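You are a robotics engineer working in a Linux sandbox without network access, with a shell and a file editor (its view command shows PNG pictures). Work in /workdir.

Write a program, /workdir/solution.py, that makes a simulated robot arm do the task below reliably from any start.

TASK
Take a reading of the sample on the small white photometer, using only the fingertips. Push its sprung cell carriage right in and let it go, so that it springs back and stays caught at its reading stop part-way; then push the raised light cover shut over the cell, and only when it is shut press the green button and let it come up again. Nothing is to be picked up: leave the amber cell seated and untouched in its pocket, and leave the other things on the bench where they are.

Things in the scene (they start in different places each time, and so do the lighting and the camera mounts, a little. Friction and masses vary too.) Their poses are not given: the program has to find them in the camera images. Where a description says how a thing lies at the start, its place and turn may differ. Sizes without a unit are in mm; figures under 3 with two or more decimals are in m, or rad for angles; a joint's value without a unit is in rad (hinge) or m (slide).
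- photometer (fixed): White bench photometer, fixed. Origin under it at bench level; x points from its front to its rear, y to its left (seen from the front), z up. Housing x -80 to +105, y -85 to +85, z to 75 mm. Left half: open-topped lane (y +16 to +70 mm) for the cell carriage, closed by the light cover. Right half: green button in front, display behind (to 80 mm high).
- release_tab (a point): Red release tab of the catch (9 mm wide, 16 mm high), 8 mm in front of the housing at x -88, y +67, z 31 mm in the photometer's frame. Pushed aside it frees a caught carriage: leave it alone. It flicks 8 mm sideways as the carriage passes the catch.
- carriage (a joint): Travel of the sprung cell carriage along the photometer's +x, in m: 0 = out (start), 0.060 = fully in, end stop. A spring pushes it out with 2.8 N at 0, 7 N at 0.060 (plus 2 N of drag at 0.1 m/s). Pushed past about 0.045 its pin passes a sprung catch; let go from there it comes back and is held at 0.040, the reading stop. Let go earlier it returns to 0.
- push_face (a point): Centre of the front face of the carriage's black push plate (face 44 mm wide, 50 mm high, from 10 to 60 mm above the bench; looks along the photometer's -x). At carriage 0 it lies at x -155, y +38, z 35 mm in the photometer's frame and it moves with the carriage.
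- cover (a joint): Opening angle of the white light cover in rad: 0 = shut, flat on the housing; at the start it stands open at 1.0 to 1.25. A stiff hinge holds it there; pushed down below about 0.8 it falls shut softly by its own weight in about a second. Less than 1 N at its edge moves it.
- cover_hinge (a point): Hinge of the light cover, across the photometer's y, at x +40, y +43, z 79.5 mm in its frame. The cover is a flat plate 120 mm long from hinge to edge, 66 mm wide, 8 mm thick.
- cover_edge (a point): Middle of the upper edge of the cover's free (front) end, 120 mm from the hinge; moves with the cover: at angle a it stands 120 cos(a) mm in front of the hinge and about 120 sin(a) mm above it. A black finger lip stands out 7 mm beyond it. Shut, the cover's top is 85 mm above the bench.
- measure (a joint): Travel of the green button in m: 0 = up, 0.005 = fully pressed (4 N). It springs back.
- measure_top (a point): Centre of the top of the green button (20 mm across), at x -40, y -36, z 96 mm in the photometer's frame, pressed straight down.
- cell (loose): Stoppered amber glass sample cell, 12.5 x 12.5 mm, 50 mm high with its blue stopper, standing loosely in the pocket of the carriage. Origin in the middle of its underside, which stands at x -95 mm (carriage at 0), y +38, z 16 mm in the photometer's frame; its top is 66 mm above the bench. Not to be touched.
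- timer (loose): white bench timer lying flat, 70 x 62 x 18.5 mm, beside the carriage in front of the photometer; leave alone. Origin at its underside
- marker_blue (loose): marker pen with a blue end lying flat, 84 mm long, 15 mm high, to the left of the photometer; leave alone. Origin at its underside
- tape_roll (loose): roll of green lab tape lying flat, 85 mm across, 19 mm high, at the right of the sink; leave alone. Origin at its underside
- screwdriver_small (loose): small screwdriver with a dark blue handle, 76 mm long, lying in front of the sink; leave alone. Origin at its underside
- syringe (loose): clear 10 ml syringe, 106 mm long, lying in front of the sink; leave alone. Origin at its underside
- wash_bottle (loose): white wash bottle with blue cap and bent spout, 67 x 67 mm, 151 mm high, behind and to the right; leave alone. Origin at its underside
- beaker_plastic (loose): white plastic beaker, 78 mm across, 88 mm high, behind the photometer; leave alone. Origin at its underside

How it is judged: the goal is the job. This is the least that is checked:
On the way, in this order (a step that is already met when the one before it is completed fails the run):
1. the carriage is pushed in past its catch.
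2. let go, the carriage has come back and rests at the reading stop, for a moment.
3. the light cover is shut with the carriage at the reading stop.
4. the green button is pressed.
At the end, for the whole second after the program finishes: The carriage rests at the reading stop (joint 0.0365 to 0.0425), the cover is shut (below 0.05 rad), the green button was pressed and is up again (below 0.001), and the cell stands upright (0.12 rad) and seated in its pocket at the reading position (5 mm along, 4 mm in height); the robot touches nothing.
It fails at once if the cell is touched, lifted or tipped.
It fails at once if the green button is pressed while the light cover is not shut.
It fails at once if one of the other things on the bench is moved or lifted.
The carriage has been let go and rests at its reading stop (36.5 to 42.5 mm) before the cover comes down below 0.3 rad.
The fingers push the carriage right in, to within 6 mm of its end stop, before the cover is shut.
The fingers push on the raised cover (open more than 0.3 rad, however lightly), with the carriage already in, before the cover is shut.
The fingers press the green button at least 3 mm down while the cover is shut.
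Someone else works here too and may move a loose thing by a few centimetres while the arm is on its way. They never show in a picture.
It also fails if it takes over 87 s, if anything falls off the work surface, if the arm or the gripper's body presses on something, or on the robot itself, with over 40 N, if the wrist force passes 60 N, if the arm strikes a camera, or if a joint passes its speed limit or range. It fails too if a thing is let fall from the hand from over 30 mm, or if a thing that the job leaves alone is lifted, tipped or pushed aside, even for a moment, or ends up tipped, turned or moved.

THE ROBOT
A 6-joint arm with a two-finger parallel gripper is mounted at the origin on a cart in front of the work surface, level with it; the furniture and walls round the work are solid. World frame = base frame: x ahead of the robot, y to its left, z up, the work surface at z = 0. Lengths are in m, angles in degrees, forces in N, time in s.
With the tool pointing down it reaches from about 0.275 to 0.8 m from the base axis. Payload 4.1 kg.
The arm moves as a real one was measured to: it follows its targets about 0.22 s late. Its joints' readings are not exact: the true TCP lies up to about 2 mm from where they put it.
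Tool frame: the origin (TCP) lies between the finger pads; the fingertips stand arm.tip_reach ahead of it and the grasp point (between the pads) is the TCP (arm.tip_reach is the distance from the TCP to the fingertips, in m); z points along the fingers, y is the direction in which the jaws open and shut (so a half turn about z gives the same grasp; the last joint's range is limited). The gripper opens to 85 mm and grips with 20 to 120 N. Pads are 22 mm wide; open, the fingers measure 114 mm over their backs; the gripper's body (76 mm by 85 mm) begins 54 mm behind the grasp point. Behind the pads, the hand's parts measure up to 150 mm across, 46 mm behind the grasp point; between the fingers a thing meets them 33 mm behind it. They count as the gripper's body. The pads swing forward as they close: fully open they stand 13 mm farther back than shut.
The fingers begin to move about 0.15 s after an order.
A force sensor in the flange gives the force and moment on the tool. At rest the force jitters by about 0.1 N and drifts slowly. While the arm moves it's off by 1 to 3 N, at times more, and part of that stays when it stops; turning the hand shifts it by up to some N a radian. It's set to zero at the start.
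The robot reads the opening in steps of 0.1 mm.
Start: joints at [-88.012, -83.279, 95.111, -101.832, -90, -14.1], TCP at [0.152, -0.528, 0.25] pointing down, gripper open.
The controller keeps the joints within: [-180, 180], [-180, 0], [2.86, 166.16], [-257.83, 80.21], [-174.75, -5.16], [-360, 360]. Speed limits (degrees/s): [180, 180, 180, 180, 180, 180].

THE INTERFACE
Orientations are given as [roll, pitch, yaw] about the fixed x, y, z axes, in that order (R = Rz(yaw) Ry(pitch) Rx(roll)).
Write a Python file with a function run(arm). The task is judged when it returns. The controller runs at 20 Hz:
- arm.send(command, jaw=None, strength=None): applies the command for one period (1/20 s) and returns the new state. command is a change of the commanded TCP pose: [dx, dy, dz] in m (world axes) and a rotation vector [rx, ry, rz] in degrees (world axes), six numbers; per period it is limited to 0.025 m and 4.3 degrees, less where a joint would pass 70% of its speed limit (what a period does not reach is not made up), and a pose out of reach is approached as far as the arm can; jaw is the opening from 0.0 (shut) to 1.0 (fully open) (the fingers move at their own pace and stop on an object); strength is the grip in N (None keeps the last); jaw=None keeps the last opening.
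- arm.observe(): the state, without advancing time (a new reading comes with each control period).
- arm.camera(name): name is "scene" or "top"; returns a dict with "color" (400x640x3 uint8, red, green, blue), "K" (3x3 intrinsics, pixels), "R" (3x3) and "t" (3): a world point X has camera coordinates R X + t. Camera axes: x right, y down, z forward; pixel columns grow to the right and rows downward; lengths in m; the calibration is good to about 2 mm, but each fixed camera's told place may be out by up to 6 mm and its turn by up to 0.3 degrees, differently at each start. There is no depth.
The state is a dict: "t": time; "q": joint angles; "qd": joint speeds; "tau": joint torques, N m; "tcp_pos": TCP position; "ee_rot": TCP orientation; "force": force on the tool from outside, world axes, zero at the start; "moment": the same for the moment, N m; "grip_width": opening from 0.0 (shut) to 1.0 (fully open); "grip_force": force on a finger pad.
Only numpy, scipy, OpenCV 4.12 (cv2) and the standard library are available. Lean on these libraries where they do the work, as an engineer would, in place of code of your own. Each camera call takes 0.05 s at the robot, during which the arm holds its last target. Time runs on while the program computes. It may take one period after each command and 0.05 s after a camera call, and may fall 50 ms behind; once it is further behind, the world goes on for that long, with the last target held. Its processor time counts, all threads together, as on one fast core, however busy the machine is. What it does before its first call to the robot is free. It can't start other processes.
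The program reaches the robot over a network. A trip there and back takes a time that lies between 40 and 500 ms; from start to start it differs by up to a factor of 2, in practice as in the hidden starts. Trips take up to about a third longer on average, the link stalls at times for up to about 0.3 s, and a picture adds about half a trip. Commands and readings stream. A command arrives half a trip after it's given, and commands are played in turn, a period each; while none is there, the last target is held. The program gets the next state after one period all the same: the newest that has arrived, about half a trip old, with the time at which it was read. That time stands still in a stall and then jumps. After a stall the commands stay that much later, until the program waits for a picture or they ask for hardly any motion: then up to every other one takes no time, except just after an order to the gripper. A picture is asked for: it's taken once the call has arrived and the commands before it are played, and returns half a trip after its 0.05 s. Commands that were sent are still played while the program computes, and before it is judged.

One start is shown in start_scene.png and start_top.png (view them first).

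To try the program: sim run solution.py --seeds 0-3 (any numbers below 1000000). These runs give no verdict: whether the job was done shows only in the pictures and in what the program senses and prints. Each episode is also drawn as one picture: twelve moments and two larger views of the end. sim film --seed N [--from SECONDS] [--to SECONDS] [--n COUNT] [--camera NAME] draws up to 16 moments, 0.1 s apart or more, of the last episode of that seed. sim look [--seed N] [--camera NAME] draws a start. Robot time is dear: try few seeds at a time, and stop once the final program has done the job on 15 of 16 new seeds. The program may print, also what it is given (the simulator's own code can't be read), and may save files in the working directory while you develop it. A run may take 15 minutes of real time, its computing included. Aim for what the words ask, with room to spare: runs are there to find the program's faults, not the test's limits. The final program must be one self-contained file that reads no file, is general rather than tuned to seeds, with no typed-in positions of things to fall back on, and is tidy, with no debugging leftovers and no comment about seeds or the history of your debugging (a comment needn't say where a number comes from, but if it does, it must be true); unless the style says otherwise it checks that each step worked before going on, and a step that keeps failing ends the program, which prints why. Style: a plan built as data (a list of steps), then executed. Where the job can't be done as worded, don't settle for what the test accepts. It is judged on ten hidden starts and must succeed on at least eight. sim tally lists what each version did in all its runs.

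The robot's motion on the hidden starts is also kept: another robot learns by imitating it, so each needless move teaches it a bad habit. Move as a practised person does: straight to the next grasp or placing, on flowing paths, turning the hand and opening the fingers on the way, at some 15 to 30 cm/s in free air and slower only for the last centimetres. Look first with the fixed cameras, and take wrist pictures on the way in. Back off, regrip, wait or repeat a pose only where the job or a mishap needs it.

View /workdir/start_scene.png

View /workdir/start_top.png

```bash
cd /workdir; ls -la; sim --help; sim run --help; sim look --help; sim film --help; nproc; python3 -V
```

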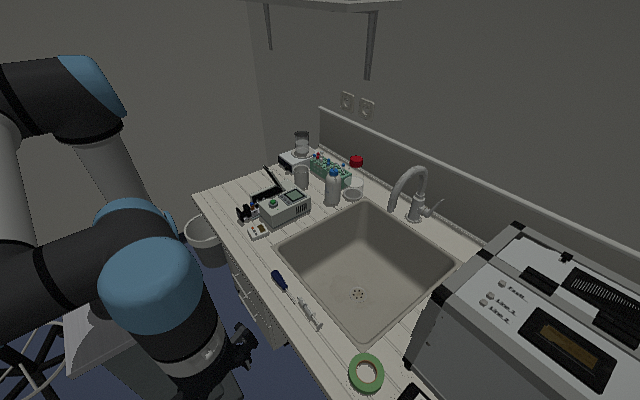

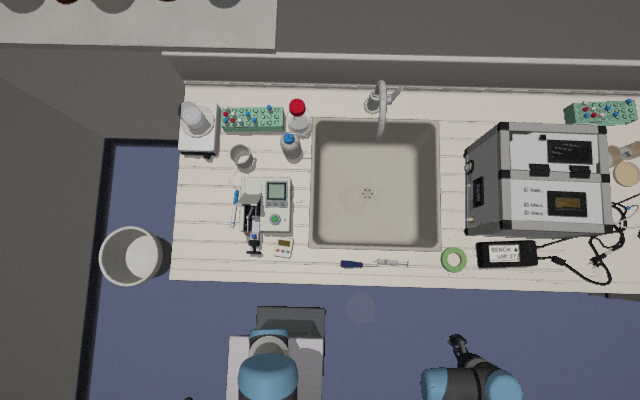

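```text
total 772
drwxr-xr-x  3 agent agent   4096 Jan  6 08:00 .
drwxr-xr-x 23 root  root    4096 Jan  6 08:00 ..
drwxr-xr-x  2 agent agent   4096 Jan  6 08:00 pics
-rw-r--r--  1 agent agent 404871 Jan  1  1970 start_scene.png
-rw-r--r--  1 agent agent 371290 Jan  1  1970 start_top.png
usage: sim [-h] {run,look,film,tally} ...

positional arguments:
  {run,look,film,tally}

options:
  -h, --help            show this help message and exit
usage: sim run [-h] [--seeds SEEDS] [--film] program

positional arguments:
  program

options:
  -h, --help     show this help message and exit
  --seeds SEEDS
  --film
usage: sim look [-h] [--seed SEED] [--camera CAMERA]

options:
  -h, --help       show this help message and exit
  --seed SEED
  --camera CAMERA
usage: sim film [-h] [--seed SEED] [--from START] [--to STOP] [--n N]
                [--camera CAMERA]

options:
  -h, --help       show this help message and exit
  --seed SEED
  --from START
  --to STOP
  --n N
  --camera CAMERA
4
Python 3.13.15
```

```bash
cd /workdir; mkdir -p data; cat > cap.py <<'E'
import numpy as np, pickle, time, os
def run(arm):
    print(arm.observe(), arm.tip_reach, [a for a in dir(arm) if not a.startswith('_')])
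    d={n:[arm.camera(n) for _ in range(2)] for n in ('scene','top')}
    for n in d: print(n,d[n][0]['K'],d[n][0]['R'],d[n][0]['t'], -d[n][0]['R'].T@d[n][0]['t'])
    pickle.dump(d,open('/workdir/data/cap_%d.pkl'%time.time_ns(),'wb'))
E
sim run cap.py --seeds 0-3; ls data pics
```

```text
seed 0: ran (3.13 s)
  peaks (forces smoothed over 0.04 s; joint_speed as a share of its limit): {'wrist_N': 0.02, 'joint_speed': 0.0}
  printed:
    {'t': 0.0, 'q': array([ -88.01181773,  -83.27941552,   95.11145236, -101.83155975,
            -90.00021046,  -14.1009497 ]), 'qd': array([ 0.04629966, -0.00399176,  0.00417813, -0.10925538,  0.00940488,
           -0.01977567]), 'tau': array([ 3.18649027e-02, -2.78371434e+01, -2.26606573e+01, -2.55302506e+00,
           -4.66043581e-03,  1.51765739e-02]), 'tcp_pos': array([ 0.15242404, -0.52843573,  0.25030186]), 'ee_rot': array([ 1.79999912e+02,  5.13988903e-04, -7.39108680e+01]), 'force': array([0., 0., 0.]), 'moment': array([-4.63535215e-05, -6.52208856e-04,  3.94527920e-04]), 'grip_force': 0.0, 'grip_width': 0.9998126463700234} 0.019 ['MotionError', 'camera', 'observe', 'send', 'tip_reach']
    scene [[277.72240072   0.         317.54892275]
     [  0.         277.72240072 203.36066703]
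     [  0.           0.           1.        ]] [[ 0.81690583 -0.57616564 -0.02642019]
     [-0.37211072 -0.4914846  -0.78738587]
     [ 0.44067957  0.65305134 -0.61589404]] [-0.56832591  0.25626537  0.85850427] [ 0.18130255 -0.76214675  0.71551212]
    top [[409.96544214   0.         314.65364388]
     [  0.         409.96544214 197.34602839]
     [  0.           0.           1.        ]] [[ 0.00260692 -0.99999412  0.00222603]
     [-0.98598524 -0.00294171 -0.16680665]
     [ 0.16681221 -0.00175998 -0.98598711]] [-0.1174082   0.63773677  1.34221733] [ 0.40520687 -0.11316919  1.43004908]
seed 1: ran (2.65 s)
  peaks (forces smoothed over 0.04 s; joint_speed as a share of its limit): {'wrist_N': 0.02, 'joint_speed': 0.0}
  printed:
    {'t': 0.0, 'q': array([ -88.01181773,  -83.27941552,   95.11076481, -101.83155975,
            -90.00021046,  -14.10026216]), 'qd': array([-0.00191744,  0.02999793,  0.01446201, -0.08313802,  0.143578  ,
            0.04106323]), 'tau': array([  0.04005082, -27.8866436 , -22.64197421,  -2.5474191 ,
             0.03705317,   0.03522983]), 'tcp_pos': array([ 0.15242418, -0.52843975,  0.25030766]), 'ee_rot': array([ 1.79999745e+02, -1.52846263e-04, -7.39115556e+01]), 'force': array([0., 0., 0.]), 'moment': array([0.00755947, 0.00503936, 0.00284849]), 'grip_force': 0.0, 'grip_width': 0.9998126463700234} 0.019 ['MotionError', 'camera', 'observe', 'send', 'tip_reach']
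    scene [[277.72240072   0.         317.54892275]
     [  0.         277.72240072 203.36066703]
     [  0.           0.           1.        ]] [[ 0.81756159 -0.57583555 -0.00254299]
     [-0.35415132 -0.49932609 -0.7907277 ]
     [ 0.45405934  0.6473692  -0.61216275]] [-0.5879051   0.26644165  0.83146761] [ 0.19747365 -0.74376191  0.71818126]
    top [[409.96544214   0.         314.65364388]
     [  0.         409.96544214 197.34602839]
     [  0.           0.           1.        ]] [[-0.01912727 -0.99980931  0.00393509]
     [-0.9896045   0.01837065 -0.1426375 ]
     [ 0.14253801 -0.00662244 -0.98976717]] [-0.12169967  0.60638756  1.35243203] [ 0.4049831  -0.12385979  1.42556533]
seed 2: ran (2.5 s)
  peaks (forces smoothed over 0.04 s; joint_speed as a share of its limit): {'wrist_N': 0.02, 'joint_speed': 0.0}
  printed:
    {'t': 0.0, 'q': array([ -88.01181773,  -83.27941552,   95.11076481, -101.83155975,
            -90.00021046,  -14.10026216]), 'qd': array([-0.0106125 , -0.0135354 ,  0.11834322, -0.05507883,  0.10979261,
           -0.07104547]), 'tau': array([ 3.20005109e-02, -2.79199182e+01, -2.26621325e+01, -2.55377759e+00,
           -1.23518951e-03, -2.71144620e-02]), 'tcp_pos': array([ 0.15242418, -0.52843975,  0.25030766]), 'ee_rot': array([ 1.79999745e+02, -1.52846263e-04, -7.39115556e+01]), 'force': array([0., 0., 0.]), 'moment': array([-0.00011605,  0.00109823,  0.00082817]), 'grip_force': 0.0, 'grip_width': 0.9998126463700234} 0.019 ['MotionError', 'camera', 'observe', 'send', 'tip_reach']
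    scene [[277.72240072   0.         317.54892275]
     [  0.         277.72240072 203.36066703]
     [  0.           0.           1.        ]] [[ 0.82278708 -0.56834007  0.00331467]
     [-0.35087174 -0.51252849 -0.78371141]
     [ 0.44711346  0.6436646  -0.62111629]] [-0.58106432  0.23869026  0.86153588] [ 0.1766376  -0.76244672  0.72410428]
    top [[409.96544214   0.         314.65364388]
     [  0.         409.96544214 197.34602839]
     [  0.           0.           1.        ]] [[-0.02909252 -0.99954796 -0.00758341]
     [-0.98628105  0.029938   -0.16233735]
     [ 0.162491    0.00275657 -0.98670618]] [-0.1089128   0.62592981  1.37188605] [ 0.39125503 -0.13138435  1.4544343 ]
seed 3: ran (3.17 s)
  peaks (forces smoothed over 0.04 s; joint_speed as a share of its limit): {'wrist_N': 0.02, 'joint_speed': 0.0}
  printed:
    {'t': 0.0, 'q': array([ -88.01181773,  -83.27941552,   95.11076481, -101.83155975,
            -90.00021046,  -14.10026216]), 'qd': array([-0.0220953 ,  0.05254455,  0.08163406, -0.04119918,  0.0537692 ,
           -0.05467139]), 'tau': array([ 4.06209642e-04, -2.79758228e+01, -2.26706368e+01, -2.51142740e+00,
            1.65779587e-02, -5.33624557e-03]), 'tcp_pos': array([ 0.15242418, -0.52843975,  0.25030766]), 'ee_rot': array([ 1.79999745e+02, -1.52846263e-04, -7.39115556e+01]), 'force': array([0., 0., 0.]), 'moment': array([-0.00595115,  0.00093211,  0.00453671]), 'grip_force': 0.0, 'grip_width': 0.9998126463700234} 0.019 ['MotionError', 'camera', 'observe', 'send', 'tip_reach']
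    scene [[277.72240072   0.         317.54892275]
     [  0.         277.72240072 203.36066703]
     [  0.           0.           1.        ]] [[ 0.84165037 -0.53958218  0.02181106]
     [-0.31612966 -0.52504583 -0.79018284]
     [ 0.43782038  0.65816256 -0.61248295]] [-0.57769628  0.24021552  0.85872422] [ 0.18619058 -0.75077058  0.72836829]
    top [[409.96544214   0.         314.65364388]
     [  0.         409.96544214 197.34602839]
     [  0.           0.           1.        ]] [[-0.012376   -0.99991282 -0.00460336]
     [-0.98865287  0.01292564 -0.14966105]
     [ 0.14970751  0.00269892 -0.98872664]] [-0.12009618  0.62050783  1.372511  ] [ 0.40650534 -0.13181048  1.4493512 ]
4 run
data:
cap_1799222476828856829.pkl
cap_1799222477341179309.pkl
cap_1799222477381000497.pkl
cap_1799222480256652390.pkl

pics:
```

```bash
cd /workdir; cat > cap.py <<'E'
import numpy as np, pickle, time, os
def run(arm):
    d={n:[arm.camera(n)] for n in ('scene','top')}
    pickle.dump(d,open('/workdir/data/cap_%d.pkl'%time.time_ns(),'wb'))
E
sim run cap.py --seeds 4-11 | tail -1
cat > view.py <<'E'
import pickle,glob,cv2,numpy as np
fs=sorted(glob.glob('data/cap*.pkl'))
for cam in('top','scene'):
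  T=[]
  for f in fs:
    c=pickle.load(open(f,'rb'))[cam][0]
    p=c['K']@(c['R']@np.array([.56,.04,.04])+c['t']);p=(p[:2]/p[2]).astype(int)
    T.append(cv2.resize(c['color'][p[1]-65:p[1]+65,p[0]-60:p[0]+60,::-1],None,fx=4,fy=4,interpolation=cv2.INTER_CUBIC))
  cv2.imwrite(cam+'_m.png',np.vstack([np.hstack(T[i:i+4]) for i in range(0,12,4)]))
E
python3 view.py; ls pics . 
```

View /workdir/top_m.png

View /workdir/scene_m.png

```text
8 run
.:
cap.py
data
pics
scene_m.png
start_scene.png
start_top.png
top_m.png
view.py

pics:
```

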